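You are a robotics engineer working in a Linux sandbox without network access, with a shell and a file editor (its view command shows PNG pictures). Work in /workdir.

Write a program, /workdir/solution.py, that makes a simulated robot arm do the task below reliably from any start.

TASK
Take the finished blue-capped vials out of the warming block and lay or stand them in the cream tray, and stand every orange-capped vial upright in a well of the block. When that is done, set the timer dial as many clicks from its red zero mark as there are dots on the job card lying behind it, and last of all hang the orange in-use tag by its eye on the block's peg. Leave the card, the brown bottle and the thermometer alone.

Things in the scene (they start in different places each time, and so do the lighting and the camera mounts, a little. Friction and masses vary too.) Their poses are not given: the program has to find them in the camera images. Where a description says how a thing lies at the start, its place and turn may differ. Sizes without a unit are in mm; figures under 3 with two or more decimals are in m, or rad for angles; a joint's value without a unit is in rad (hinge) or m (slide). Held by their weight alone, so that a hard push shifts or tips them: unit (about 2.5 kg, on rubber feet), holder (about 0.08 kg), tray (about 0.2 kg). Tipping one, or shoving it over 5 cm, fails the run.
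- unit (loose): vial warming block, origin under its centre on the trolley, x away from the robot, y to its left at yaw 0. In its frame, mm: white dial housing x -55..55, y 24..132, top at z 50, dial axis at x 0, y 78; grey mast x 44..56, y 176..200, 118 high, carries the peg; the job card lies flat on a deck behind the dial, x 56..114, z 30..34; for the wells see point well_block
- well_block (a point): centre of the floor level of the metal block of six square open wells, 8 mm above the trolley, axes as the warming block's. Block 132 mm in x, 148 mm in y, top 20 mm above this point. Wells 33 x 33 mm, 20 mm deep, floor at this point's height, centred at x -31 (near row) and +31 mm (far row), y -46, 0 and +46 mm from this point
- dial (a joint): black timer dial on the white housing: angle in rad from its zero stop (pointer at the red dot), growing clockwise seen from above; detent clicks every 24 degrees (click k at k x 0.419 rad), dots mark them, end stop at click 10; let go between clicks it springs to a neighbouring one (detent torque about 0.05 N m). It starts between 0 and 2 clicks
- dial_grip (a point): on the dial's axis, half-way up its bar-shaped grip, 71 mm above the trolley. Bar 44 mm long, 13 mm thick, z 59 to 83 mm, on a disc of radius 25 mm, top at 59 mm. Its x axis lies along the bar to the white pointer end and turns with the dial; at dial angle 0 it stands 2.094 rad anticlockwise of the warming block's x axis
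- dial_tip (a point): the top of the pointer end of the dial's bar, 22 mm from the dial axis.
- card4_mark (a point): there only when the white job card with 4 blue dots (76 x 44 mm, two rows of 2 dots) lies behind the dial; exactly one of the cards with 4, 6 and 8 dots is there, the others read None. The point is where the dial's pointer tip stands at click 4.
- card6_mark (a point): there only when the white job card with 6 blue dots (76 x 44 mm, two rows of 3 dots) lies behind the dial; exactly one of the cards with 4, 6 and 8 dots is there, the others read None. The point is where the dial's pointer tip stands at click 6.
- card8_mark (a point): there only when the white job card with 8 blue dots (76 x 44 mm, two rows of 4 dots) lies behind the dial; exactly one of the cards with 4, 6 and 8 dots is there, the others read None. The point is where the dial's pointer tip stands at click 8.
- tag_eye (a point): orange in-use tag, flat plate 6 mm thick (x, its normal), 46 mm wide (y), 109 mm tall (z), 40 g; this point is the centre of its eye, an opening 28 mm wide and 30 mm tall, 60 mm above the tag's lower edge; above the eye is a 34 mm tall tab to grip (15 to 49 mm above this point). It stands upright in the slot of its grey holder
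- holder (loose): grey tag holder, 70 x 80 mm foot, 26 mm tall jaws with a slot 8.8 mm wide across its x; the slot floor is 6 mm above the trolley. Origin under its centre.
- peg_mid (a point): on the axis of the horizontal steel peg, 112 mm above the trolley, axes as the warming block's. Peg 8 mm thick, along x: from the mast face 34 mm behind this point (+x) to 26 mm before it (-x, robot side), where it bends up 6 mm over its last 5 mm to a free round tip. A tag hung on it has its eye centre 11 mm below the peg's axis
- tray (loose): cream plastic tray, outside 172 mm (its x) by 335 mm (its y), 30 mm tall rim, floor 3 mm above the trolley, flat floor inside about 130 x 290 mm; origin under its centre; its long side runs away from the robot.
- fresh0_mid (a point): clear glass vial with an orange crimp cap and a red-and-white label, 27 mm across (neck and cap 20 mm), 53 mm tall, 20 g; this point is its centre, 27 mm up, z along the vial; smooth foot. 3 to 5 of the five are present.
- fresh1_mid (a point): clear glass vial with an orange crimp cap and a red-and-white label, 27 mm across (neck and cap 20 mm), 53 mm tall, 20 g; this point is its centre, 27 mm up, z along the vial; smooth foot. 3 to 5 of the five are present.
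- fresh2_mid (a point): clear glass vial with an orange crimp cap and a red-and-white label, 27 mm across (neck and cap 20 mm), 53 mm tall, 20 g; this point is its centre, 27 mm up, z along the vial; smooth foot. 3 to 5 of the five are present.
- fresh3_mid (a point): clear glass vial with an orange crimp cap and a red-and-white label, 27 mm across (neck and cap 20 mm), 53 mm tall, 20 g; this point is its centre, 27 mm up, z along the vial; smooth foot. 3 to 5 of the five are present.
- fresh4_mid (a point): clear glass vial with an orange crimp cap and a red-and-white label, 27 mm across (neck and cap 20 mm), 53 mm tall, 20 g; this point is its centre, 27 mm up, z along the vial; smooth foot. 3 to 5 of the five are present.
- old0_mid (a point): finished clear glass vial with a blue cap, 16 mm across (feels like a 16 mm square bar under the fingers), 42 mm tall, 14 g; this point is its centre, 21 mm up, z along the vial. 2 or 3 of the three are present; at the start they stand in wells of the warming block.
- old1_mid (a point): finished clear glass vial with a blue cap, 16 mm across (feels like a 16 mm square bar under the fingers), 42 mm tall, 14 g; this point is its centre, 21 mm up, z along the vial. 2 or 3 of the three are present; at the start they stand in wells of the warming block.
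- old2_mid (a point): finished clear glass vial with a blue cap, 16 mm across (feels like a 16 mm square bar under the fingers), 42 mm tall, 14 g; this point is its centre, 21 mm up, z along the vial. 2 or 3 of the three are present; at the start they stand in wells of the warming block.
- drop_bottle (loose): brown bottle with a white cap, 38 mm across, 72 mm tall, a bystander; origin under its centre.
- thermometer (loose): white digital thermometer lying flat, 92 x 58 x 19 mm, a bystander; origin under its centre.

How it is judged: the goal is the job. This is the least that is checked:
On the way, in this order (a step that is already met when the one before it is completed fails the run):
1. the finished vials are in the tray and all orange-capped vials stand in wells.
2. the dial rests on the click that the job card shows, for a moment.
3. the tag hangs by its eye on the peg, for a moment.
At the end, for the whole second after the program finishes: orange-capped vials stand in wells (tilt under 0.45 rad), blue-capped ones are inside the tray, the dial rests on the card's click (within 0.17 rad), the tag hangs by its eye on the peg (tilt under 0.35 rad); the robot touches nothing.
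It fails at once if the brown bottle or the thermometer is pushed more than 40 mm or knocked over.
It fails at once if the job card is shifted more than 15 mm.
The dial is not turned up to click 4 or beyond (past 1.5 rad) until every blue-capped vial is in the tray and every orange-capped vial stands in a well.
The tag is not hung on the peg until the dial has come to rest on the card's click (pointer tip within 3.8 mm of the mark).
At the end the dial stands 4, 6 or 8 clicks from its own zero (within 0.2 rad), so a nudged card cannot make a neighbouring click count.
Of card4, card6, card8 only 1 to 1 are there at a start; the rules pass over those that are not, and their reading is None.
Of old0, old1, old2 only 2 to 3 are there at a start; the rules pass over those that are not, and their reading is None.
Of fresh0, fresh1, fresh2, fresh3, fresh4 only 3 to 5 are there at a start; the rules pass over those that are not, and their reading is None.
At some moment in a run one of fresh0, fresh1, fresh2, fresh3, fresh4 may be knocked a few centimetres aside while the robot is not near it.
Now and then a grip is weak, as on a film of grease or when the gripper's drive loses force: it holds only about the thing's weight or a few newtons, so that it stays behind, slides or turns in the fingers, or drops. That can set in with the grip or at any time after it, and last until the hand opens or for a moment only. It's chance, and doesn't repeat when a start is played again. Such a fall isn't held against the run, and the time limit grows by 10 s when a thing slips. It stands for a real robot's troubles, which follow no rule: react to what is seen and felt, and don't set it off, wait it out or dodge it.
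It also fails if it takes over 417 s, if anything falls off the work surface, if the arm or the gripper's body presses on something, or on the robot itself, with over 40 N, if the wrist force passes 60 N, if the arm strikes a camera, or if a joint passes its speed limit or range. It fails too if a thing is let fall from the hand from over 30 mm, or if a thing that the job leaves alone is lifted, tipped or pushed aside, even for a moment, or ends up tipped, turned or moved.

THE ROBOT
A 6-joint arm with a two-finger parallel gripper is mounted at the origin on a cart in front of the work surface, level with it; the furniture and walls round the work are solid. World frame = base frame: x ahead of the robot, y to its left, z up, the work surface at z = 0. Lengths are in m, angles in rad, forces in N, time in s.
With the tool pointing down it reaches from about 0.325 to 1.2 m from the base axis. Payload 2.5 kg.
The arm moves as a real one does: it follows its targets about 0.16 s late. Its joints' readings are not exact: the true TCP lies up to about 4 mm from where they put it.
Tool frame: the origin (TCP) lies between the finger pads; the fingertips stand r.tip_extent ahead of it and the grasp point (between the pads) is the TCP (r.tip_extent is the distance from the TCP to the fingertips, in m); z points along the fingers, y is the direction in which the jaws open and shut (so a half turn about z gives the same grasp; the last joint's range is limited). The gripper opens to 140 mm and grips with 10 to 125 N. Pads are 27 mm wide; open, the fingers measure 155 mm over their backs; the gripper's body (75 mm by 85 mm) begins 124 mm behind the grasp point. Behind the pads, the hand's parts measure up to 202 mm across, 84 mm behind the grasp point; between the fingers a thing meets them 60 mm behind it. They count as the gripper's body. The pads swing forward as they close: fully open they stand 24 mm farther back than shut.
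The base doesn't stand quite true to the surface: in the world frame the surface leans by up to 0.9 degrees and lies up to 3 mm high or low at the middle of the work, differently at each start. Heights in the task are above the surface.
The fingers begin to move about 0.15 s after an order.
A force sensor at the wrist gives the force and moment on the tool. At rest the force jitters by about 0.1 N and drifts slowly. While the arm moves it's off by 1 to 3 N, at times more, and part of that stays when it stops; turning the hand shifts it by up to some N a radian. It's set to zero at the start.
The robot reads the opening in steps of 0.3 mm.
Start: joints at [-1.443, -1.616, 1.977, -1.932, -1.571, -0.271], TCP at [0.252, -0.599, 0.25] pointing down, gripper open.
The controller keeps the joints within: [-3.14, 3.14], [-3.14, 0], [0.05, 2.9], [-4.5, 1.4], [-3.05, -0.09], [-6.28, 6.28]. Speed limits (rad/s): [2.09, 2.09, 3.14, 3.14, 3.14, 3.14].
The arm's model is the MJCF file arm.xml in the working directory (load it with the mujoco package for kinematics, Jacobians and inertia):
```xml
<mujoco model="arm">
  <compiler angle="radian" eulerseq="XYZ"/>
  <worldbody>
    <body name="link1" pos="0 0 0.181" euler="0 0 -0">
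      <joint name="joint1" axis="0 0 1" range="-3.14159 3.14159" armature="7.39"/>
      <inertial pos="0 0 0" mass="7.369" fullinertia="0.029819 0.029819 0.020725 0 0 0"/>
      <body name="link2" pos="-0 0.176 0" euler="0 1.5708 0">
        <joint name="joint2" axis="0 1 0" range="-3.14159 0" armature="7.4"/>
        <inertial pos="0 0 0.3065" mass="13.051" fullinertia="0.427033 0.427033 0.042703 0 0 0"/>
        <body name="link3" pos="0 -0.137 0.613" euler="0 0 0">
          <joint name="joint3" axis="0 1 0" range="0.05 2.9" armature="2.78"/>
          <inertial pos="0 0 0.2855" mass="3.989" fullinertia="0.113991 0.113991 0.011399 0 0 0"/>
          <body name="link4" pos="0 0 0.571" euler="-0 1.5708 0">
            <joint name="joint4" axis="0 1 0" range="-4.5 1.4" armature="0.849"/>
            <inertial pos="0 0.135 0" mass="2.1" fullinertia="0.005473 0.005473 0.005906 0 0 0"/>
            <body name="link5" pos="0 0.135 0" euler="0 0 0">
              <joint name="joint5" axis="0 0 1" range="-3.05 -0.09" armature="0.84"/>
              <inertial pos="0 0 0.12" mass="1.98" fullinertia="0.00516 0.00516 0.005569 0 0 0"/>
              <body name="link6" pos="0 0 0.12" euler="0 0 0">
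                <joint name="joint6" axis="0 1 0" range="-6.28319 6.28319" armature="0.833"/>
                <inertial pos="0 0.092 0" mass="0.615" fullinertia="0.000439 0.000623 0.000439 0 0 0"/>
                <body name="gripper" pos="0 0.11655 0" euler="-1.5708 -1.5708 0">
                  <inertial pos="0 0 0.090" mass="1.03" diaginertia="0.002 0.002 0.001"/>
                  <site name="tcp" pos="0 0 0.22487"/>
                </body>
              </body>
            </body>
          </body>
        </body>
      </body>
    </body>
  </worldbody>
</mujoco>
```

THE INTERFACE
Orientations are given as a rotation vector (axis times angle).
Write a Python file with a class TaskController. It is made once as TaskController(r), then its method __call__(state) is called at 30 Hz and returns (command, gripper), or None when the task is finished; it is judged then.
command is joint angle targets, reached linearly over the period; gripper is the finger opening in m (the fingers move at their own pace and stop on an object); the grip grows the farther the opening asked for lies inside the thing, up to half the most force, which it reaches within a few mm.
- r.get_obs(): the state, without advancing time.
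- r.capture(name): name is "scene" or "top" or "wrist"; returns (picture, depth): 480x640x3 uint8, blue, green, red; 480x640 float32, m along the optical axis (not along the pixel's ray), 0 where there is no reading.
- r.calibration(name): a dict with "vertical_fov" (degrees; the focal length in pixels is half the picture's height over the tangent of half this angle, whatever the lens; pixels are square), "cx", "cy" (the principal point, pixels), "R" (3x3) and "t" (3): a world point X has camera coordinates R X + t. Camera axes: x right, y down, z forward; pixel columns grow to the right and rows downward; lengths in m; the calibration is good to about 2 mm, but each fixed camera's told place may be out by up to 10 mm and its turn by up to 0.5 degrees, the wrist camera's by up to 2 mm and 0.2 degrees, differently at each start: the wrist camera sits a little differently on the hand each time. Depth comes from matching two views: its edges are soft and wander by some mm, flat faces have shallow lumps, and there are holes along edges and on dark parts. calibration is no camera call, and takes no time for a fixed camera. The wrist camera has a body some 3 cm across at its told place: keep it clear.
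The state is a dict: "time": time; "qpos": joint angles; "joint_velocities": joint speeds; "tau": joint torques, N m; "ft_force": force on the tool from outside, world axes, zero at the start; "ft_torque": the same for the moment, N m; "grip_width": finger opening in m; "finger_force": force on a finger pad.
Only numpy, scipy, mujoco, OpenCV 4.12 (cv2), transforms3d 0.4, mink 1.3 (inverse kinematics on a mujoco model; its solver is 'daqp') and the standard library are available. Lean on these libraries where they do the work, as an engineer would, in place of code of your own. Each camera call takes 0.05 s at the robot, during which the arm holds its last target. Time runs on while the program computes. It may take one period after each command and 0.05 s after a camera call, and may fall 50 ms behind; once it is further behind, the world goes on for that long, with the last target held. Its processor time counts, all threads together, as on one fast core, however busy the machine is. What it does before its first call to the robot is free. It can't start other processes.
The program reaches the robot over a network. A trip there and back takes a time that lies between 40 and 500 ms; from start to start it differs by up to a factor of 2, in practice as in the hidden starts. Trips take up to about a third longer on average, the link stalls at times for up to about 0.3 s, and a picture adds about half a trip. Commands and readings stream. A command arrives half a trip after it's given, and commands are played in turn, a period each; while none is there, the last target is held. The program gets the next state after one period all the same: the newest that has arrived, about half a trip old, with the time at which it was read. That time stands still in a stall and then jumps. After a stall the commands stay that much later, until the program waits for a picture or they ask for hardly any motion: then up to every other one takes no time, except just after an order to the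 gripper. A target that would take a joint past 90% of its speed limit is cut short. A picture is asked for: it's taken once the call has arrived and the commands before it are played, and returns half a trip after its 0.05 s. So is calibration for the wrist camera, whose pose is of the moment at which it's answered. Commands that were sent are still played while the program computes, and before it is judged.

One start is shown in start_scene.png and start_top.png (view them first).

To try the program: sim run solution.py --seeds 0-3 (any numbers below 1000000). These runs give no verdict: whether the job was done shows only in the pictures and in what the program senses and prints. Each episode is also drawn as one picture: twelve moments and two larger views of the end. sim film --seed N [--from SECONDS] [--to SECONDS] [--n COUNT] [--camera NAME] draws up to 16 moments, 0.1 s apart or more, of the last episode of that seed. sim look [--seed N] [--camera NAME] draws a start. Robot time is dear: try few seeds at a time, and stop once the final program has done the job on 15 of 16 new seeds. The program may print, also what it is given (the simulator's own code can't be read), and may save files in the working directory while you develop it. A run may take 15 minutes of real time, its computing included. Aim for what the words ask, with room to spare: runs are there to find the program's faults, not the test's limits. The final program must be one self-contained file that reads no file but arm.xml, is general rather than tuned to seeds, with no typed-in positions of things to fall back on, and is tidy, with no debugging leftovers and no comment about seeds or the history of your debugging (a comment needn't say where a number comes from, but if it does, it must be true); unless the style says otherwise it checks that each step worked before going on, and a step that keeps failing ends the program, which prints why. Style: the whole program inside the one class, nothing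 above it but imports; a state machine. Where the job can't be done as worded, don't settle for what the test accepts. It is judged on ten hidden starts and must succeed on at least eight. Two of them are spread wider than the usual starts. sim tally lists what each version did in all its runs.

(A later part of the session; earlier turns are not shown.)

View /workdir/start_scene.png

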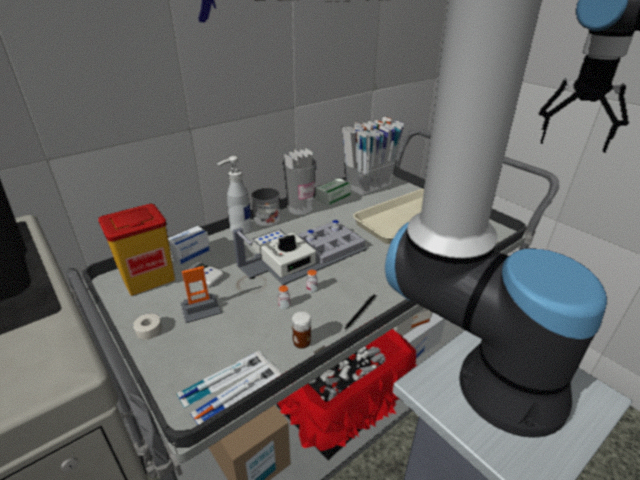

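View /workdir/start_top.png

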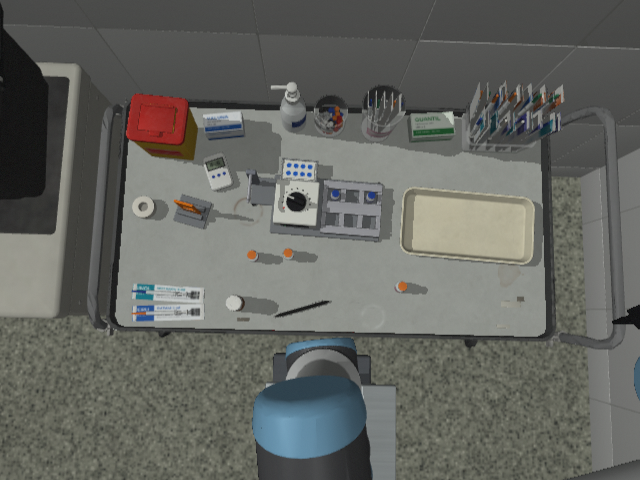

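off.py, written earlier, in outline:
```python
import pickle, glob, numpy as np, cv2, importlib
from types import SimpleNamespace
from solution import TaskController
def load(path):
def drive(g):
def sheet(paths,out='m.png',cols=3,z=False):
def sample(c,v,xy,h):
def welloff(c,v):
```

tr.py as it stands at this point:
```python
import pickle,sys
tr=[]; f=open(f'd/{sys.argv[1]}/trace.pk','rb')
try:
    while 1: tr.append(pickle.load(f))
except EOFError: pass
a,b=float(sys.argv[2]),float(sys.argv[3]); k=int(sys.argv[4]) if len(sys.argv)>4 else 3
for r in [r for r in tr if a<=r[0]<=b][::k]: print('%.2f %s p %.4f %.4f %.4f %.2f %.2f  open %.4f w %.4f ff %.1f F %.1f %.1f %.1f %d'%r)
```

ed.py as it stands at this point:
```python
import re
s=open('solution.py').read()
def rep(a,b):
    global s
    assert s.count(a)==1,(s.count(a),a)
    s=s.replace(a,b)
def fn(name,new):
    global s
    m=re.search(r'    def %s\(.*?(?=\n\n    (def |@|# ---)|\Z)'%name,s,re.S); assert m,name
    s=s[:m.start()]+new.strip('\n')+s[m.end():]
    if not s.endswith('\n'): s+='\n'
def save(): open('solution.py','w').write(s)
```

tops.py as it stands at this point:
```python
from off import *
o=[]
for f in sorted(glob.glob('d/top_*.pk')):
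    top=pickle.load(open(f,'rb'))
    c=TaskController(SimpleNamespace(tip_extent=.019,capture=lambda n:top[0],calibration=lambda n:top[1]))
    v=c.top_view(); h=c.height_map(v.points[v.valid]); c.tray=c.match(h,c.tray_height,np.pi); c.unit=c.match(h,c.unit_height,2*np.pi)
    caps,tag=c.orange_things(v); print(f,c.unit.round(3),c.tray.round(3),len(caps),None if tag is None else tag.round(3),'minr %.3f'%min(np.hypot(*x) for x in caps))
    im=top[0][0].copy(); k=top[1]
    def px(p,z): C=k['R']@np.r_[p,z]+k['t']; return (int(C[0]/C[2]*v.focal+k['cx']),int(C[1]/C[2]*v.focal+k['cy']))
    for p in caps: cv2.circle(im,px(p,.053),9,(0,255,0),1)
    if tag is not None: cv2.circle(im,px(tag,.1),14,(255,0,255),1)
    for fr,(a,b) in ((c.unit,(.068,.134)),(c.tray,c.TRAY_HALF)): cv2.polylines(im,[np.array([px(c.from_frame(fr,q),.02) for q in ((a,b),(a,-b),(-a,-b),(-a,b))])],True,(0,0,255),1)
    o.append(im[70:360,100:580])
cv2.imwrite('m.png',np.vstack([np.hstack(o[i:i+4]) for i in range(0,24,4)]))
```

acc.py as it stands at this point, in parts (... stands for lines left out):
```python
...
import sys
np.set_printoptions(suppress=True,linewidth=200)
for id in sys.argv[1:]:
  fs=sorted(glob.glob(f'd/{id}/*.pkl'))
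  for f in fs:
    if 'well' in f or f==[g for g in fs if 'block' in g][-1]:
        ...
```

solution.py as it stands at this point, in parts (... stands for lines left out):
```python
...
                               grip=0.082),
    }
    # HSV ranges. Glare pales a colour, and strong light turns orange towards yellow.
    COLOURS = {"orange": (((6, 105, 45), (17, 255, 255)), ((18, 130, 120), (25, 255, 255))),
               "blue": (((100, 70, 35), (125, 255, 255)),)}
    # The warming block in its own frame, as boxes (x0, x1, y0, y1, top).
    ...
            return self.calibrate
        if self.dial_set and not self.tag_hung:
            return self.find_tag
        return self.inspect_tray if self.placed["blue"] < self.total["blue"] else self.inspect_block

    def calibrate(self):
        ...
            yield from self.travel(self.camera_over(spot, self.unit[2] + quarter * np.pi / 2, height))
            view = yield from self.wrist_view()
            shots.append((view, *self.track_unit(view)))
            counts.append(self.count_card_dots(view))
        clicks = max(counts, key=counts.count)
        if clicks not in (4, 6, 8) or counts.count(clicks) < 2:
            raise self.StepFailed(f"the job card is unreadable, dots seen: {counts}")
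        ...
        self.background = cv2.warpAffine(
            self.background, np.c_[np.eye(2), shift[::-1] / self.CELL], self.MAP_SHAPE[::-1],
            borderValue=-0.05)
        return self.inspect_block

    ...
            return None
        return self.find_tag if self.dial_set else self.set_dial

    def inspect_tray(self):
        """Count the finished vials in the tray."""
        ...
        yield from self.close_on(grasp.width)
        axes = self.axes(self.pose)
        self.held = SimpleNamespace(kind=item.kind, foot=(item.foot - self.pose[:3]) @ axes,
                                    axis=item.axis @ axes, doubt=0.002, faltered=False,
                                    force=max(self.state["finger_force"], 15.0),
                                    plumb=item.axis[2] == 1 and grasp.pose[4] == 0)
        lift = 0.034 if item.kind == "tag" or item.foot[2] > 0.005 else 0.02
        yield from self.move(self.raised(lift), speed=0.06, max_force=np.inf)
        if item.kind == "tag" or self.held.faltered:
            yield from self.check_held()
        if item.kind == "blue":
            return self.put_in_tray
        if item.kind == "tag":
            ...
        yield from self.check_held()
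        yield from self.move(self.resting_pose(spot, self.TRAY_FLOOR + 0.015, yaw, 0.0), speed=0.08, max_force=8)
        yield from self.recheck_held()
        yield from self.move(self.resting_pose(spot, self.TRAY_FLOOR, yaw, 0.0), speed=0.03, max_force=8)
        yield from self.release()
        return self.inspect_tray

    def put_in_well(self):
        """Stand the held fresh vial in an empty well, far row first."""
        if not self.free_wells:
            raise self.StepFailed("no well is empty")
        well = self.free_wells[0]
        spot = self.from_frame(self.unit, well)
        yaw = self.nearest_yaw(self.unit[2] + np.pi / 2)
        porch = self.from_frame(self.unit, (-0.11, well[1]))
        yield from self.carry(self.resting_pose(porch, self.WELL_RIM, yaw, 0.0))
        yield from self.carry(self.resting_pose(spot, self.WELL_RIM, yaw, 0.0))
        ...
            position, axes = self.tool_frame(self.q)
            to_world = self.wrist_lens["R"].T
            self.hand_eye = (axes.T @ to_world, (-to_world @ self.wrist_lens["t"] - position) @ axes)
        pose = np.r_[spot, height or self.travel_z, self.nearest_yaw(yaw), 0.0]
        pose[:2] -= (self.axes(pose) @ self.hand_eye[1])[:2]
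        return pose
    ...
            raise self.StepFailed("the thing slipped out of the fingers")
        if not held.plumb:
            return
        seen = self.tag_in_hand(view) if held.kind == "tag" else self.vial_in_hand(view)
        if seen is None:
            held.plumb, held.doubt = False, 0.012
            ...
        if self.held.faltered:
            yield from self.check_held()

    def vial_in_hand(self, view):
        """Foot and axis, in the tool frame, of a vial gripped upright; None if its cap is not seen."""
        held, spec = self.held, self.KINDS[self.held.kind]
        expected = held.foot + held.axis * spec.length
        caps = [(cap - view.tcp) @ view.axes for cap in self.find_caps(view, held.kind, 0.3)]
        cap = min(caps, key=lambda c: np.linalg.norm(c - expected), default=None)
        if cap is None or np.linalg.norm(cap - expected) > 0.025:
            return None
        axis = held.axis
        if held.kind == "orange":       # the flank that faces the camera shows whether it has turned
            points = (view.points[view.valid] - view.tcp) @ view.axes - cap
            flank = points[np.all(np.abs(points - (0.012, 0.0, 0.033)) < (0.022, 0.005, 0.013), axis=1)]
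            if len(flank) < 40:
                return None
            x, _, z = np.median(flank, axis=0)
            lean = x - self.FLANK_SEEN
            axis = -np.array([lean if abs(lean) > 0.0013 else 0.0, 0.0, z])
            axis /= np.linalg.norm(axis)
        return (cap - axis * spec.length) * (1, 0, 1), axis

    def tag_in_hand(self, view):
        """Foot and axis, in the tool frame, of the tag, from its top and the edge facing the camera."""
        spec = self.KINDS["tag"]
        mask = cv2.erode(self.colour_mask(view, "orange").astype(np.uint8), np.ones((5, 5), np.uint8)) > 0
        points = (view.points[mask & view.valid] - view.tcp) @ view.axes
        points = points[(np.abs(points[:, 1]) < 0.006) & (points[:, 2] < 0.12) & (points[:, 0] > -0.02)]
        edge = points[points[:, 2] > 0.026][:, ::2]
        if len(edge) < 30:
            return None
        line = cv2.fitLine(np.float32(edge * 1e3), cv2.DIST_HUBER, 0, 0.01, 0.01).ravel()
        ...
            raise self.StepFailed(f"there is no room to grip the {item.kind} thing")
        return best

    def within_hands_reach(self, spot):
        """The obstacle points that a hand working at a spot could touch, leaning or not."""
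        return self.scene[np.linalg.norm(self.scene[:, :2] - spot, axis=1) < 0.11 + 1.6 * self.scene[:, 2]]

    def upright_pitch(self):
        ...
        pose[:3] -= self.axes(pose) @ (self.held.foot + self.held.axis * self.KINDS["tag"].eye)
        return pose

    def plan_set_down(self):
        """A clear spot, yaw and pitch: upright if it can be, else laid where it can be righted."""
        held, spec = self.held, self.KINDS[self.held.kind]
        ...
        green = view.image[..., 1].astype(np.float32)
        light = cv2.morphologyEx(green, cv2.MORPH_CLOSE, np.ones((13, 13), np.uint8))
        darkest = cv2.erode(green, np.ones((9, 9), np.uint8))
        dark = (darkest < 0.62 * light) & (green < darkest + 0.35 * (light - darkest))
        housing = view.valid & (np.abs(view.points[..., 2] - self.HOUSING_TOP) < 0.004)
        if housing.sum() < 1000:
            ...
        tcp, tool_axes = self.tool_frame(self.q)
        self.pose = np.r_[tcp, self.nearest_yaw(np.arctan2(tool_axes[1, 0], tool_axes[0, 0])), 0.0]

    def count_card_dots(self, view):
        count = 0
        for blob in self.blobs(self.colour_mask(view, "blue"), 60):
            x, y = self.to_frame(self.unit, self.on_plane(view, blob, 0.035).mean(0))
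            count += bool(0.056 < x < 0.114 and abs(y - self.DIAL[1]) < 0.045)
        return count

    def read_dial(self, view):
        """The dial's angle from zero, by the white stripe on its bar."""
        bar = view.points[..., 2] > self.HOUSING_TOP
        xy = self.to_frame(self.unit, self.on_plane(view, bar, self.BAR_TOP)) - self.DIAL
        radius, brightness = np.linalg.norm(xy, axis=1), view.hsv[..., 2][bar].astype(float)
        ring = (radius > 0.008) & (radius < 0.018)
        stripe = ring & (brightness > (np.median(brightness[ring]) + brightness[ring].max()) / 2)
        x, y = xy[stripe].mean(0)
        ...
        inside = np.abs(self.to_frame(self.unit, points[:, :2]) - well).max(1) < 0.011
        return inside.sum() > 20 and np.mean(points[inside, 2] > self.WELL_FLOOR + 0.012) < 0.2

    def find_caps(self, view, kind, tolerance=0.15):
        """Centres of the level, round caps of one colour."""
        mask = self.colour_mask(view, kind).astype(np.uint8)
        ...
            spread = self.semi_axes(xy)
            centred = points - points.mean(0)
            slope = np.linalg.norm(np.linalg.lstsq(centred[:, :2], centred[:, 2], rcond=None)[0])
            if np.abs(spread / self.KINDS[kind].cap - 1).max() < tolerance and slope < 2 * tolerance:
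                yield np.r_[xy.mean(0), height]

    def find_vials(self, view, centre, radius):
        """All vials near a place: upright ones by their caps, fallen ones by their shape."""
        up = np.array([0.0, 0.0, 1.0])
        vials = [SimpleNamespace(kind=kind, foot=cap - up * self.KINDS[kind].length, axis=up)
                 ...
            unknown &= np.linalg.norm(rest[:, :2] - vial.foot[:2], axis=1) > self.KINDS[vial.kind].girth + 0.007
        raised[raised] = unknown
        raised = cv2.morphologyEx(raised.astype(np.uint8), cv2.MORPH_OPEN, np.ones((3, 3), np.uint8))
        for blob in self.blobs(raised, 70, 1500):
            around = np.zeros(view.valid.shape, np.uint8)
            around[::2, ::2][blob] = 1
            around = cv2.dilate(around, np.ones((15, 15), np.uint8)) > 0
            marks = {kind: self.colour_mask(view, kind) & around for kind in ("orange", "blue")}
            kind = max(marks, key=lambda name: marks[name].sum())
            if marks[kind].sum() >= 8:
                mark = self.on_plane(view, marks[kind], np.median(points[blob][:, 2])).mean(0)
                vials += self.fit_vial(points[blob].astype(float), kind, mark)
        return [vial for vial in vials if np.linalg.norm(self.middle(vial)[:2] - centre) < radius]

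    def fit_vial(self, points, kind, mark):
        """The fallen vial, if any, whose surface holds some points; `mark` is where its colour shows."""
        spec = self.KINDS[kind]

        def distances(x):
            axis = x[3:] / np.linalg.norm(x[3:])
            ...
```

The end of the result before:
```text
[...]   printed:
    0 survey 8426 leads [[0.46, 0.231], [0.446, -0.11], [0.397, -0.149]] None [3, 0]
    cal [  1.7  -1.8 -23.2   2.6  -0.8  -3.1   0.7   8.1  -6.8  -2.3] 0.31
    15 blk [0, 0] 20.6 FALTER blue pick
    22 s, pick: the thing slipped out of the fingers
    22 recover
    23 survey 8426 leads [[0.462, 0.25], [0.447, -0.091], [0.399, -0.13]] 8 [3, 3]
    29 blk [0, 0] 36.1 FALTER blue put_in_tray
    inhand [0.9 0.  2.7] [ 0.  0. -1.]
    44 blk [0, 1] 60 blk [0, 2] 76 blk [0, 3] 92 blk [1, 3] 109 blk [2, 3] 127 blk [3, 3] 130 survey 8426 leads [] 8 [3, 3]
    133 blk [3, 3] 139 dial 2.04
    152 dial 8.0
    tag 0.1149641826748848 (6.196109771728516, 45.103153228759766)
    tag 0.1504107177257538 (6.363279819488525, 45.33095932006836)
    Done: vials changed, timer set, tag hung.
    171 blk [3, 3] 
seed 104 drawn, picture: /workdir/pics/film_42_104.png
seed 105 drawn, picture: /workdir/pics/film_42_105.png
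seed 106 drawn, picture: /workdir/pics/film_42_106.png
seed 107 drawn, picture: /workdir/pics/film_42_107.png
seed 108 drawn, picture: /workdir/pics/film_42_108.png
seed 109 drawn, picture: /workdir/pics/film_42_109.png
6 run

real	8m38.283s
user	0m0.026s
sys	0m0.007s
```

```bash
cd /workdir; python - <<'E'
from off import *
o=[]
for f in sorted(glob.glob('d/3432/*put_in_tray.pkl'))+sorted(glob.glob('d/7869/*pick.pkl'))[:1]:
    c=load(f); v=drive(c.wrist_view(True)); m=c.colour_mask(v,c.held.kind)
    print(f,v.hsv[290,342],v.hsv[280,342],v.depth[290,342],(v.valid&m)[260:320,320:360].sum(),m[260:320,320:360].sum())
    a=v.image[230:340,300:390]; b=np.dstack([m,v.valid,m*0])[230:340,300:390].astype('u1')*200
    o.append(cv2.resize(np.vstack([a,b]),None,fx=3,fy=3,interpolation=0))
cv2.imwrite('m.png',np.hstack(o))
ims=[cv2.imread(f'pics/film_42_{s}.png')[675:] for s in range(104,110)]
cv2.imwrite('m1.png',cv2.resize(np.vstack([np.hstack(ims[i:i+2]) for i in (0,2,4)]),None,fx=.8,fy=.8,interpolation=cv2.INTER_AREA))
E
python tr.py 7869 56 59 3
```

View /workdir/m.png

View /workdir/m1.png

```text
d/3432/007_put_in_tray.pkl [120  50 123] [127  27 124] 0.22110784 133 133
d/3432/008_put_in_tray.pkl [119  49 124] [126  28 127] 0.22209916 133 134
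d/3432/011_put_in_tray.pkl [118  52 117] [124  30 120] 0.22031538 268 280
d/3432/012_put_in_tray.pkl [119  48 117] [125  28 120] 0.22015321 242 249
d/7869/014_pick.pkl [ 12 154 149] [ 12 155 151] 0.22661594 1218 1227
56.03 pick p 0.4659 0.0165 0.0441 1.47 0.00  open 0.0240 w 0.0249 ff 27.2 F -2.1 0.7 3.6 0
56.14 pick p 0.4659 0.0165 0.0441 1.47 0.00  open 0.0240 w 0.0249 ff 27.1 F -1.4 0.7 2.1 0
56.24 pick p 0.4659 0.0165 0.0441 1.47 0.00  open 0.0240 w 0.0273 ff 1.9 F -1.2 0.5 0.1 0
56.35 pick p 0.4659 0.0165 0.0442 1.47 0.00  open 0.0240 w 0.0273 ff 0.8 F -1.3 0.6 0.3 1
56.46 pick p 0.4659 0.0165 0.0504 1.47 0.00  open 0.0240 w 0.0273 ff 0.8 F -1.2 0.5 0.3 1
56.54 pick p 0.4659 0.0165 0.0608 1.47 0.00  open 0.0240 w 0.0273 ff 0.8 F -1.3 0.5 0.1 1
56.64 pick p 0.4659 0.0165 0.0641 1.47 0.00  open 0.0240 w 0.0273 ff 0.8 F -1.0 0.4 -0.4 1
56.74 pick p 0.4659 0.0165 0.0641 1.47 0.00  open 0.0240 w 0.0273 ff 0.5 F -1.3 0.6 -0.3 1
56.83 pick p 0.4659 0.0165 0.0641 1.47 0.00  open 0.0240 w 0.0266 ff 0.8 F -1.8 1.0 -0.8 1
56.96 pick p 0.4659 0.0165 0.0641 1.47 0.00  open 0.0240 w 0.0266 ff 0.8 F -1.6 1.4 1.1 1
57.05 pick p 0.4659 0.0165 0.0641 1.47 0.00  open 0.0240 w 0.0266 ff 0.8 F -1.1 1.0 0.4 1
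57.16 pick p 0.4659 0.0165 0.0641 1.47 0.00  open 0.0240 w 0.0266 ff 0.8 F -1.3 0.4 -0.1 1
57.24 put_in_well p 0.4659 0.0165 0.0642 1.47 0.00  open 0.0240 w 0.0266 ff 0.8 F -1.4 0.7 -0.1 1
57.66 put_in_well p 0.4659 0.0165 0.0713 1.47 0.00  open 0.0240 w 0.0266 ff 0.8 F -1.3 0.5 -0.3 1
57.73 put_in_well p 0.4659 0.0165 0.0907 1.47 0.00  open 0.0240 w 0.0266 ff 0.8 F -1.3 0.5 -0.3 1
57.85 put_in_well p 0.4659 0.0165 0.1144 1.47 0.00  open 0.0240 w 0.0266 ff 0.8 F -1.7 0.7 -1.2 1
57.93 put_in_well p 0.4659 0.0165 0.1301 1.47 0.00  open 0.0240 w 0.0263 ff 0.8 F -2.2 0.1 -1.3 1
58.04 put_in_well p 0.4659 0.0165 0.1317 1.47 0.00  open 0.0240 w 0.0239 ff 0.0 F -2.2 -0.2 -0.8 0
58.15 put_in_well p 0.4659 0.0165 0.1361 1.47 0.00  open 0.0240 w 0.0239 ff 0.0 F -2.8 1.7 -0.6 0
58.24 put_in_well p 0.4659 0.0165 0.1377 1.47 0.00  open 0.0240 w 0.0239 ff 0.0 F -2.3 0.3 1.6 0
58.34 recover p 0.4659 0.0165 0.1377 1.47 0.00  open 0.0240 w 0.0239 ff 0.0 F -0.4 0.2 0.2 0
58.43 recover p 0.4659 0.0165 0.1377 1.47 0.00  open 0.0240 w 0.0239 ff 0.0 F -0.8 0.9 0.8 0
58.55 recover p 0.4659 0.0165 0.1377 1.47 0.00  open 0.0240 w 0.0239 ff 0.0 F -1.3 0.6 0.4 0
58.63 recover p 0.4659 0.0165 0.1377 1.47 0.00  open 0.0240 w 0.0239 ff 0.0 F -1.4 0.6 0.2 0
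58.75 recover p 0.4659 0.0165 0.1377 1.47 0.00  open 0.0240 w 0.0239 ff 0.0 F -1.4 0.8 -0.1 0
58.84 recover p 0.4659 0.0165 0.1377 1.47 0.00  open 0.0379 w 0.0239 ff 0.0 F -1.3 0.7 -0.1 0
58.94 recover p 0.4659 0.0165 0.1377 1.47 0.00  open 0.0379 w 0.0239 ff 0.0 F -1.3 0.8 -0.2 0
```

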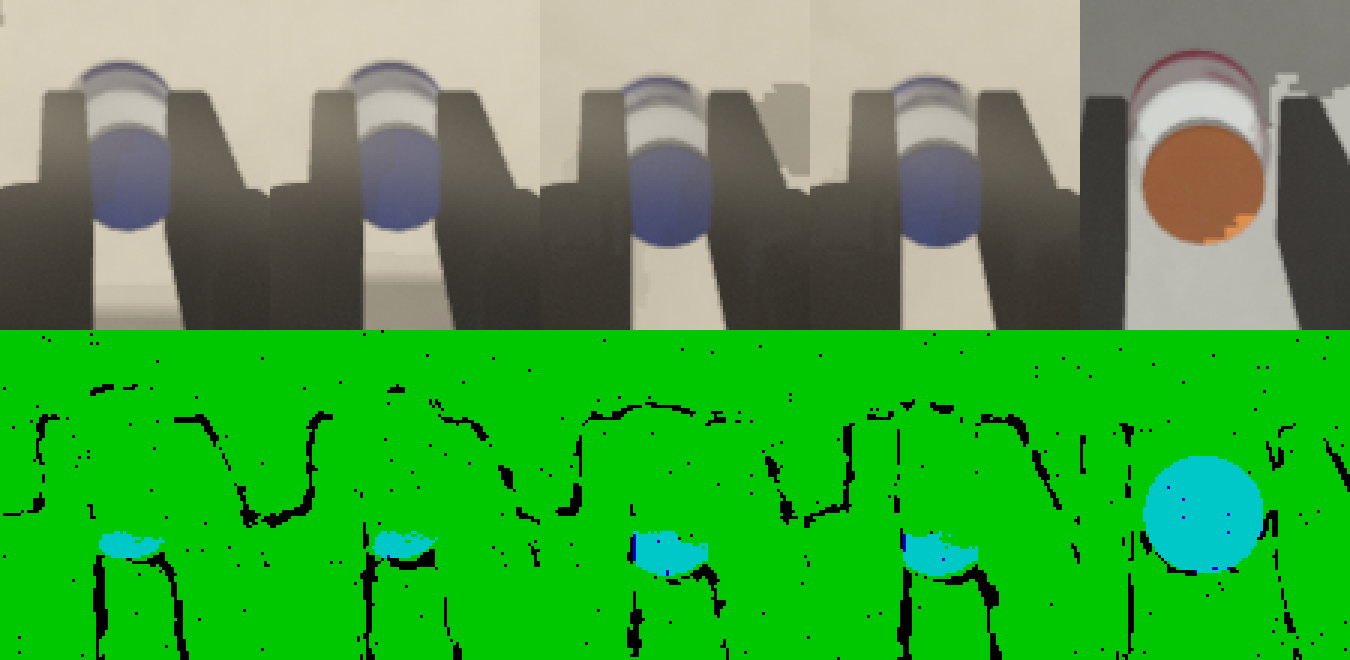

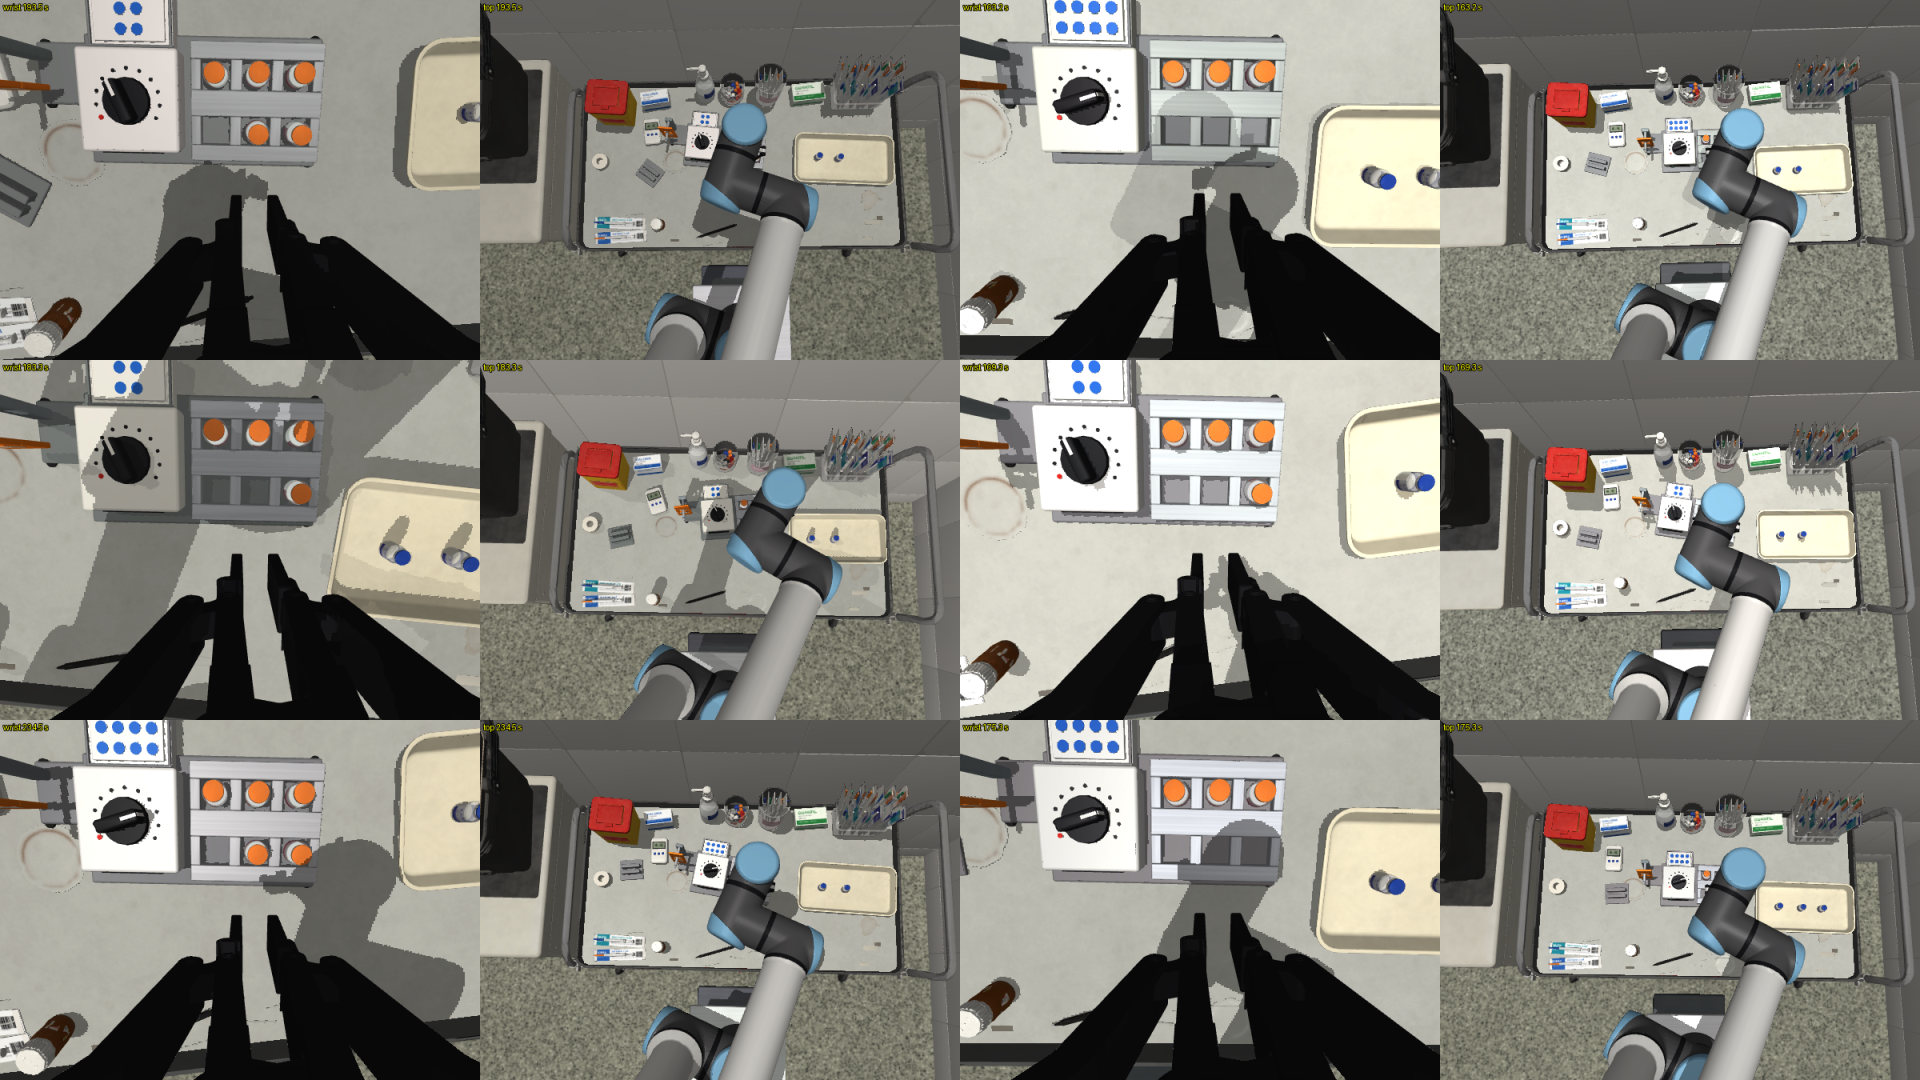

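```bash
cd /workdir; python - <<'E'
import ed,re
from ed import rep,fn,save
rep('''{"orange": (((6, 105, 45), (17, 255, 255)), ((18, 130, 120), (25, 255, 255))),''','''{"orange": (((6, 105, 45), (17, 255, 255)), ((6, 80, 120), (15, 255, 255)),
                          ((18, 130, 120), (25, 255, 255))),''')
fn('vial_in_hand','''
    def vial_in_hand(self, view):
        """Foot and axis, in the tool frame, of a vial gripped upright; None if its cap is not seen."""
        held, spec = self.held, self.KINDS[self.held.kind]
        points = (view.points[view.smooth] - view.tcp) @ view.axes
        top = points[np.all(np.abs(points - (0.0, 0.0, 0.006)) < (0.016, 0.004, 0.021), axis=1)]
        top = top[top[:, 2] < np.percentile(top[:, 2], 30) + 0.003] if len(top) else top
        if len(top) < 120 or np.ptp(top[:, 0]) < spec.cap:
            return None
        cap = np.array([np.percentile(top[:, 0], (2, 98)).mean(), 0.0, np.median(top[:, 2])])
        axis = held.axis
        if held.kind == "orange":
            # The cap's colour gives a sharper outline than its depth, and the flank that faces
            # the camera shows whether the vial has turned.
            for seen in self.find_caps(view, "orange"):
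                seen = (seen - view.tcp) @ view.axes * (1, 0, 1)
                if np.linalg.norm(seen - cap) < 0.005:
                    cap = seen
            points = (view.points[view.valid] - view.tcp) @ view.axes - cap
            flank = points[np.all(np.abs(points - (0.012, 0.0, 0.033)) < (0.022, 0.005, 0.013), axis=1)]
            if len(flank) < 40:
                return None
            x, _, z = np.median(flank, axis=0)
            lean = x - self.FLANK_SEEN
            axis = -np.array([lean if abs(lean) > 0.0013 else 0.0, 0.0, z])
            axis /= np.linalg.norm(axis)
        return cap - axis * spec.length, axis
''')
rep("def find_caps(self, view, kind, tolerance=0.15):","def find_caps(self, view, kind):")
rep(".max() < tolerance and slope < 2 * tolerance:",".max() < 0.15 and slope < 0.3:")
rep('''        for blob in self.blobs(raised, 70, 1500):
            around = np.zeros(view.valid.shape, np.uint8)
            around[::2, ::2][blob] = 1
            around = cv2.dilate(around, np.ones((15, 15), np.uint8)) > 0
            marks = {kind: self.colour_mask(view, kind) & around for kind in ("orange", "blue")}
            kind = max(marks, key=lambda name: marks[name].sum())
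            if marks[kind].sum() >= 8:
                mark = self.on_plane(view, marks[kind], np.median(points[blob][:, 2])).mean(0)
                vials += self.fit_vial(points[blob].astype(float), kind, mark)
''','''        for rows, columns in self.blobs(raised, 50, 1500):
            patch = (2 * rows, 2 * columns)
            vials += self.standing_vial(view, patch) or self.fallen_vial(view, patch)
''')
rep("All vials near a place: upright ones by their caps, fallen ones by their shape.","All vials near a place: by their caps' colour, else by their shape.")
rep('''    def fit_vial(self, points, kind, mark):
        """The fallen vial, if any, whose surface holds some points; `mark` is where its colour shows."""
        spec = self.KINDS[kind]
''','''    def standing_vial(self, view, patch):
        """The upright vial, if any, that a raised patch shows; for caps paled by glare."""
        points = view.points[patch].astype(float)
        lid = points[:, 2] > np.percentile(points[:, 2], 90) - 0.003
        blue, _, red = np.median(view.image[patch][lid], axis=0)
        kind = "orange" if red - blue > 35 else "blue"
        foot = points[lid].mean(0) - (0, 0, self.KINDS[kind].length)
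        if lid.sum() < 30 or np.abs(self.semi_axes(points[lid, :2]) / self.KINDS[kind].cap - 0.9).max() > 0.35:
            return []
        if abs(foot[2] - self.support_height(foot[None], 0.0)[0]) > 0.005:
            return []
        return [SimpleNamespace(kind=kind, foot=foot, axis=np.array([0.0, 0.0, 1.0]))]

    def fallen_vial(self, view, patch):
        """The lying or leaning vial, if any, that a raised patch shows."""
        points = view.points[patch].astype(float)
        around = np.zeros(view.valid.shape, np.uint8)
        around[patch] = 1
        around = cv2.dilate(around, np.ones((15, 15), np.uint8)) > 0
        marks = {colour: self.colour_mask(view, colour) & around for colour in self.COLOURS}
        kind = max(marks, key=lambda colour: marks[colour].sum())
        if marks[kind].sum() < 8 or len(points) < 70:
            return []
        spec, mark = self.KINDS[kind], self.on_plane(view, marks[kind], np.median(points[:, 2])).mean(0)
''')
rep("darkest < 0.62 * light","darkest < 0.78 * light")
fn('count_card_dots','''
    def count_card_dots(self, view):
        """The number of round spots on the deck that are bluer than the card."""
        x, y = np.moveaxis(self.to_frame(self.unit, view.eye[:2] + view.rays[..., :2] * (
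            (self.CARD_TOP - view.eye[2]) / view.rays[..., 2:])), -1, 0)
        deck = (x > 0.058) & (x < 0.114) & (np.abs(y - self.DIAL[1]) < 0.043)
        if not deck.any():
            return 0
        blueness = view.image[..., 0].astype(int) - view.image[..., 2]
        spots = deck & (blueness > np.median(blueness[deck]) + 25)
        sizes = [self.semi_axes(self.on_plane(view, blob, self.CARD_TOP)) for blob in self.blobs(spots, 40)]
        return sum(bool(narrow > 0.004 and wide < 0.008) for narrow, wide in sizes)
''')
rep("    PEG = np","    CARD_TOP = 0.035\n    PEG = np")
rep("clicks = max(counts, key=counts.count)","clicks = max(counts)       # glare or the picture's edge can hide dots, but not add any")
rep('''        pose = np.r_[spot, height or''','''        if self.setbacks >= 2:      # look from another place, out of any glare
            spot = spot + 0.02 * np.array([0.5 * np.cos(2.4 * self.setbacks), 2 * np.sin(2.4 * self.setbacks)])
        pose = np.r_[spot, height or''')
rep("doubt=0.002,","doubt=0.0,")
rep('''        yield from self.move(self.resting_pose(spot, self.TRAY_FLOOR, yaw, 0.0), speed=0.03, max_force=8)
''','''        yield from self.move(self.resting_pose(spot, self.TRAY_FLOOR + self.held.doubt, yaw, 0.0),
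                             speed=0.03, max_force=8)
''')
rep('''        if item.kind == "tag" or self.held.faltered:
            yield from self.check_held()
''','''        gripped = self.held.foot
        yield from self.settle()
        if item.kind == "tag" or self.held.faltered:
            yield from self.check_held()
        slide = self.held.foot[2] - gripped[2]
        if slide > 0.01 or self.state["finger_force"] < self.held.force / 2:
            yield from self.move(self.raised(min(slide + 0.006 - lift, 0.0)), speed=0.03, max_force=8)
            yield from self.release()
            raise self.StepFailed("the grip is too weak to carry the thing")
''')
rep('''        if not self.free_wells:
            raise self.StepFailed("no well is empty")
        well = self.free_wells[0]
        spot = self.from_frame(self.unit, well)
        yaw = self.nearest_yaw(self.unit[2] + np.pi / 2)
''','''        well, yaw = self.plan_insertion()
        spot = self.from_frame(self.unit, well)
''')
rep('"""Stand the held fresh vial in an empty well, far row first."""','"""Stand the held fresh vial in an empty well, coming in from the front of the block."""')
rep('''    def plan_set_down(self):''','''    def plan_insertion(self):
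        """An empty well and a yaw that leave the hand room: far row first, jaws across the rows."""
        if not self.free_wells:
            raise self.StepFailed("no well is empty")
        points = self.within_hands_reach(self.from_frame(self.unit, self.WELLS.mean(0)), 0.17)
        options = [(well, self.nearest_yaw(self.unit[2] + np.radians(turn)))
                   for turn in (90, 60, 120, 30, 150, 0) for well in self.free_wells]
        best, most_room = None, -np.inf
        for well, yaw in options:
            pose = self.resting_pose(self.from_frame(self.unit, well), self.WELL_FLOOR, yaw, 0.0)
            room = self.clearance(pose, self.KINDS["orange"].width + 0.012, points)
            if room > most_room:
                best, most_room = (well, yaw), room
            if room > 0.006:
                break
        return best

    def plan_set_down(self):''')
rep("def within_hands_reach(self, spot):","def within_hands_reach(self, spot, radius=0.11):")
rep("< 0.11 + 1.6 *","< radius + 1.6 *")
save()
E
cat > glare.py <<'E'
from off import *
import sys,io,contextlib
np.set_printoptions(suppress=True,linewidth=220)
def veil(c,u,v_,a):
    im,d=c.r.capture('w'); y,x=np.mgrid[:480,:640]; A=a*np.exp(-((x-u)**2+(y-v_)**2)/2/60**2)[...,None]
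    g=(im*(1-A)+A*np.array([210,230,240])).astype('u1'); c.r.capture=lambda n:(g,d)
for id in '7869 8598 3432 7586 6108 8426'.split():
  fs=sorted(glob.glob(f'd/{id}/*.pkl'))
  for a in (0,.5):
    out=[]
    for f in fs:
        nm=f.split('_',1)[1][:-4]
        if nm in('survey',): continue
        c=load(f); held=nm in('pick','put_in_tray','put_in_well','hang_tag')
        veil(c,*((342,285) if held else (340,140)),a); v=drive(c.wrist_view(held))
        try:
          with contextlib.redirect_stdout(io.StringIO()):
            if nm=='calibrate': n=len(c.track_unit(v)[0]); out.append(f'cal{n}/{c.count_card_dots(v)}')
            if nm=='inspect_block': c.track_unit(v); out.append('B'+''.join(x.kind[0] if x.axis[2]==1 else '?' for x in c.find_vials(v,c.from_frame(c.unit,c.WELLS.mean(0)),.11)))
            if nm=='inspect_tray': out.append('T'+''.join(x.kind[0] if x.axis[2]==1 else '?' for x in c.find_vials(v,c.tray[:2],.18)))
            if nm=='approach': out.append('A'+str([(x.kind[0],*((x.foot[:2]-v.eye[:2])*1e3).round(1).tolist()) for x in c.find_vials(v,v.eye[:2],.03)]))
            if nm=='set_dial': c.track_unit(v); out.append('D%.2f'%(c.read_dial(v)/c.CLICK))
            if nm=='find_tag': out.append('tag%.0f'%(c.measure_tag(v,v.eye[:2]).foot[2]*1e3))
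            if held:
                r=c.tag_in_hand(v) if c.held.kind=='tag' else c.vial_in_hand(v); out.append('H'+c.held.kind[0]+(str((r[0][::2]*1e3).round(1)) if r else 'None'))
                if nm=='put_in_well' and a==0:
                    c.free_wells=list(c.WELLS)
        except c.StepFailed as e: out.append('FAIL:'+nm+str(e))
    print(id,a,*out)
E
python glare.py; python tops.py | awk '{print $(NF-5),$(NF-4),$(NF-3),$(NF-2)}' | tr '\n' ';'
```

```text
7869 0 cal11/4 cal11/4 cal11/4 cal11/4 cal10/2 Bbb Hb[ 4.2 47. ] Tb Bb Hb[ 3.5 47.6] Tbb B A[('o', -2.1, 3.4)] Ho[ 0.4 64.2] B A[('o', -2.2, 3.3)] Ho[ 0.6 44.6] Bo A[('o', -1.6, 3.5)] Ho[ 0.3 44.7] Boo A[('o', -2.3, 3.4)] Ho[ 0.4 44.6] Booo A[('o', -2.3, 3.1)] Ho[ 0.5 44.6] Boooo A[('o', -2.5, 2.7)] Ho[ 1.  44.3] Booooo Booooo D0.99 D3.97 tag6 Ht[ -1.1 102.5] Ht[ -2.1 102.1] tag41 Booooo
7869 0.5 cal11/4 cal11/4 cal11/4 cal11/4 cal10/2 Bbb Hb[ 4.2 47. ] Tb Bb Hb[ 3.5 47.6] Tbb B A[('o', -2.0, 3.5)] Ho[ 0.9 64.4] B A[('o', -2.0, 3.3)] Ho[ 0.7 44.7] Bo A[('o', -1.5, 3.5)] Ho[ 1.6 44.6] Boo A[('o', -2.2, 3.5)] Ho[ 1.3 44.5] Booo A[('o', -2.2, 3.1)] Ho[-0.1 44.6] Boooo A[('o', -2.4, 2.7)] Ho[ 2.2 44.2] Booooo Booooo D0.99 D3.95 tag6 Ht[ -1.  102.5] Ht[ -1.7 102.1] tag41 Booooo
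8598 0 cal11/8 cal11/8 cal11/8 cal11/8 cal10/4 Bbb Hb[ 2.8 46.6] Tb Bb Hb[ 3.4 45.9] Tbb B A[('o', -1.4, 2.5)] Ho[ 0.6 43.7] Bo A[] A[('o', -0.3, 0.6)] Ho[ 0.4 43.7] Boo A[('o', -4.9, 1.5)] Ho[ 0.8 43.3] Booo Booo D2.01 D8.00 tag7 Ht[ -0.3 102. ] Ht[ -0.4 106.5] tag42 Booo
8598 0.5 cal11/8 cal11/8 cal11/8 cal11/8 cal10/4 Bbb Hb[ 2.8 46.6] Tb Bb Hb[ 3.4 45.9] Tbb B A[('o', -1.4, 2.6)] Ho[ 0.5 43.7] Bo A[] A[('o', -0.7, 0.7)] Ho[ 0.2 43.7] Boo A[('o', -4.9, 1.6)] Ho[ 0.7 43.3] Booo Booo D1.98 D7.99 tag7 Ht[ -0.5 101.8] Ht[ -0.1 106.5] tag42 Booo
3432 0 cal11/4 cal11/4 cal11/4 cal11/4 cal10/2 Bbb Hb[ 2.9 47.8] Hb[ 2.8 47.7] Tb Bb Hb[-0.3 47.5] Hb[-0.3 47.5] Tbb B A[('o', -1.0, -1.3)] Ho[ 1.1 45. ] Bo A[('o', -1.7, -1.5)] Ho[ 0.7 45.2] Boo A[('o', -0.2, -1.7)] Ho[ 1.2 45.2] Booo A[] A[('o', 0.9, -0.4)] Ho[ 0.8 44.7] Boooo Boooo D0.99 D3.96 tag5 Ht[ -4.  102.9] Ht[ -1.5 103.1] tag40 Boooo
3432 0.5 cal11/4 cal11/4 cal11/4 cal11/4 cal10/2 Bbb Hb[ 2.9 47.8] Hb[ 2.8 47.7] Tb Bb Hb[-0.3 47.5] Hb[-0.3 47.5] Tbb B A[('o', -0.9, -1.2)] Ho[ 1.4 45.1] Bo A[('o', -1.7, -1.5)] Ho[ 1.2 45.3] Boo A[('o', -0.2, -1.5)] Ho[ 1.5 45.2] Booo A[] A[('o', 0.9, -0.3)] Ho[ 1.4 44.7] Boooo Boooo D0.99 D3.96 tag5 Ht[ -2.1 103. ] Ht[ -1.8 103. ] tag40 Boooo
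7586 0 cal11/4 cal11/4 cal11/4 cal11/4 cal10/2 Bbb Hb[ 3.  47.3] Tb Bb Hb[ 0.4 46.7] Tbb B A[('o', 0.2, 1.6)] Ho[ 0.8 44. ] Bo A[('o', -0.0, 1.5)] Ho[ 0.5 44.2] Boo A[] A[('o', 0.3, -0.1)] Ho[ 0.7 44. ] Booo A[('o', -1.5, -0.0)] Ho[ 1.4 44.3] Ho[ 1.3 44.3] Ho[ 1.4 44.3] Boooo Boooo D2.04 D3.95 tag6 Ht[ -3.  101.6] Ht[ -2.7 101.7] tag42 Boooo
7586 0.5 cal11/4 cal11/4 cal11/4 cal11/4 cal10/2 Bbb Hb[ 3.  47.3] Tb Bb Hb[ 0.4 46.7] Tbb B A[('o', -0.3, 0.8)] Ho[ 0.3 44. ] Bo A[('o', 0.0, 2.2)] Ho[-0.  44.2] Boo A[] A[('o', -0.5, 0.1)] Ho[-0.1 44. ] Booo A[('o', -2.2, -0.3)] Ho[ 0.8 44.3] Ho[ 0.8 44.3] Ho[ 0.8 44.3] Boooo Boooo D2.03 D3.96 tag6 Ht[ -1.9 130.3] HtNone tag40 Boooo
6108 0 cal11/8 cal11/8 cal11/8 cal11/8 cal9/4 Bbb HbNone T Bbb Hb[ 1.  47.3] Tb Bb Hb[ 0.5 47.1] Tbb B A[('o', 1.7, 1.5)] Ho[ 0.5 44.5] Bo A[('o', 1.3, 0.7)] Ho[ 0.4 44.3] Boo A[('o', 3.9, 1.7)] Ho[ 0.7 44.8] Booo A[('o', -0.2, -2.0)] Ho[ 1.6 43.8] Boooo A[] A[('o', 0.3, 0.4)] Ho[ 1.  43.9] Booooo Booooo D0.04 D7.98 tag6 Ht[ -2.5 143.8] tag6 Ht[ -1.  101.2] Ht[ -0.9 101.3] tag41 Booooo
6108 0.5 cal11/8 cal11/8 cal11/8 cal11/8 cal9/4 Bbb HbNone T Bbb Hb[ 1.  47.3] Tb Bb Hb[ 0.5 47.1] Tbb B A[('o', 1.8, 1.6)] Ho[ 0.4 44.5] Bo A[('o', 1.3, 0.8)] Ho[ 0.3 44.3] Boo A[('o', 3.9, 1.7)] Ho[ 0.6 44.8] Booo A[('o', -0.2, -2.0)] Ho[ 1.6 43.8] Boooo A[] A[('o', 0.3, 0.4)] Ho[ 1.  43.8] Booooo Booooo D0.01 D7.98 tag6 Ht[ -2.4 135.1] tag6 Ht[ -1.2 100.7] Ht[ -0.6 101.1] tag41 Booooo
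8426 0 cal11/8 cal11/8 cal11/8 cal11/8 cal10/4 Bbbb HbNone T Bbbb Hb[ 1.1 49.8] Tb Bbb Hb[ 4.2 47.1] Tbb Bb Hb[ 4.1 46.6] Tbbb B A[('o', 1.3, 0.0)] Ho[ 0.6 44.1] Bo A[('o', 2.4, 0.1)] Ho[ 1.1 44.2] Boo A[('o', 1.0, -3.4)] Ho[ 0.9 43.6] Booo Booo D2.04 D8.00 tag6 Ht[ -0.3 101.3] Ht[  0.3 101.6] tag41 Booo
8426 0.5 cal11/8 cal11/8 cal11/8 cal11/8 cal10/4 Bbbb HbNone T Bbbb Hb[ 1.1 49.8] Tb Bbb Hb[ 4.2 47.1] Tbb Bb Hb[ 4.1 46.6] Tbbb B A[('o', 1.3, 0.1)] Ho[ 0.6 44.1] Bo A[('o', 2.4, 0.2)] Ho[ 1.  44.2] Boo A[('o', 1.0, -3.4)] Ho[ 0.7 43.6] Booo Booo D2.02 D8.00 tag6 Ht[ -0.4 101.1] Ht[  0.5 101.5] tag41 Booo
-0.051] 5 [0.544 0.235];0.049] 3 [0.536 0.303];4 [0.515 0.37 ];0.009] 3 [0.544 0.302];-0.051] 4 [0.545 0.312];0.009] 4 [0.531 0.369];0.009] 3 [0.573 0.354];-0.011] 3 [0.528 0.324];-0.011] 5 [0.484 0.378];-0.031] 4 [0.544 0.321];0.009] 4 [0.511 0.347];-0.051] 5 [0.608 0.374];-0.031] 3 [0.585 0.371];0.049] 3 [0.551 0.386];0.029] 3 [0.475 0.315];0.049] 3 [0.551 0.269];0.049] 5 [0.597 0.383];-0.051] 3 [0.6 0.391];-0.011] 4 [0.537 0.369];-0.071] 5 [0.519 0.309];3 [0.546 0.26 ];0.009] 3 [0.577 0.365];-0.031] 3 [0.55 0.303];0.069] 5 [0.547 0.377];
```

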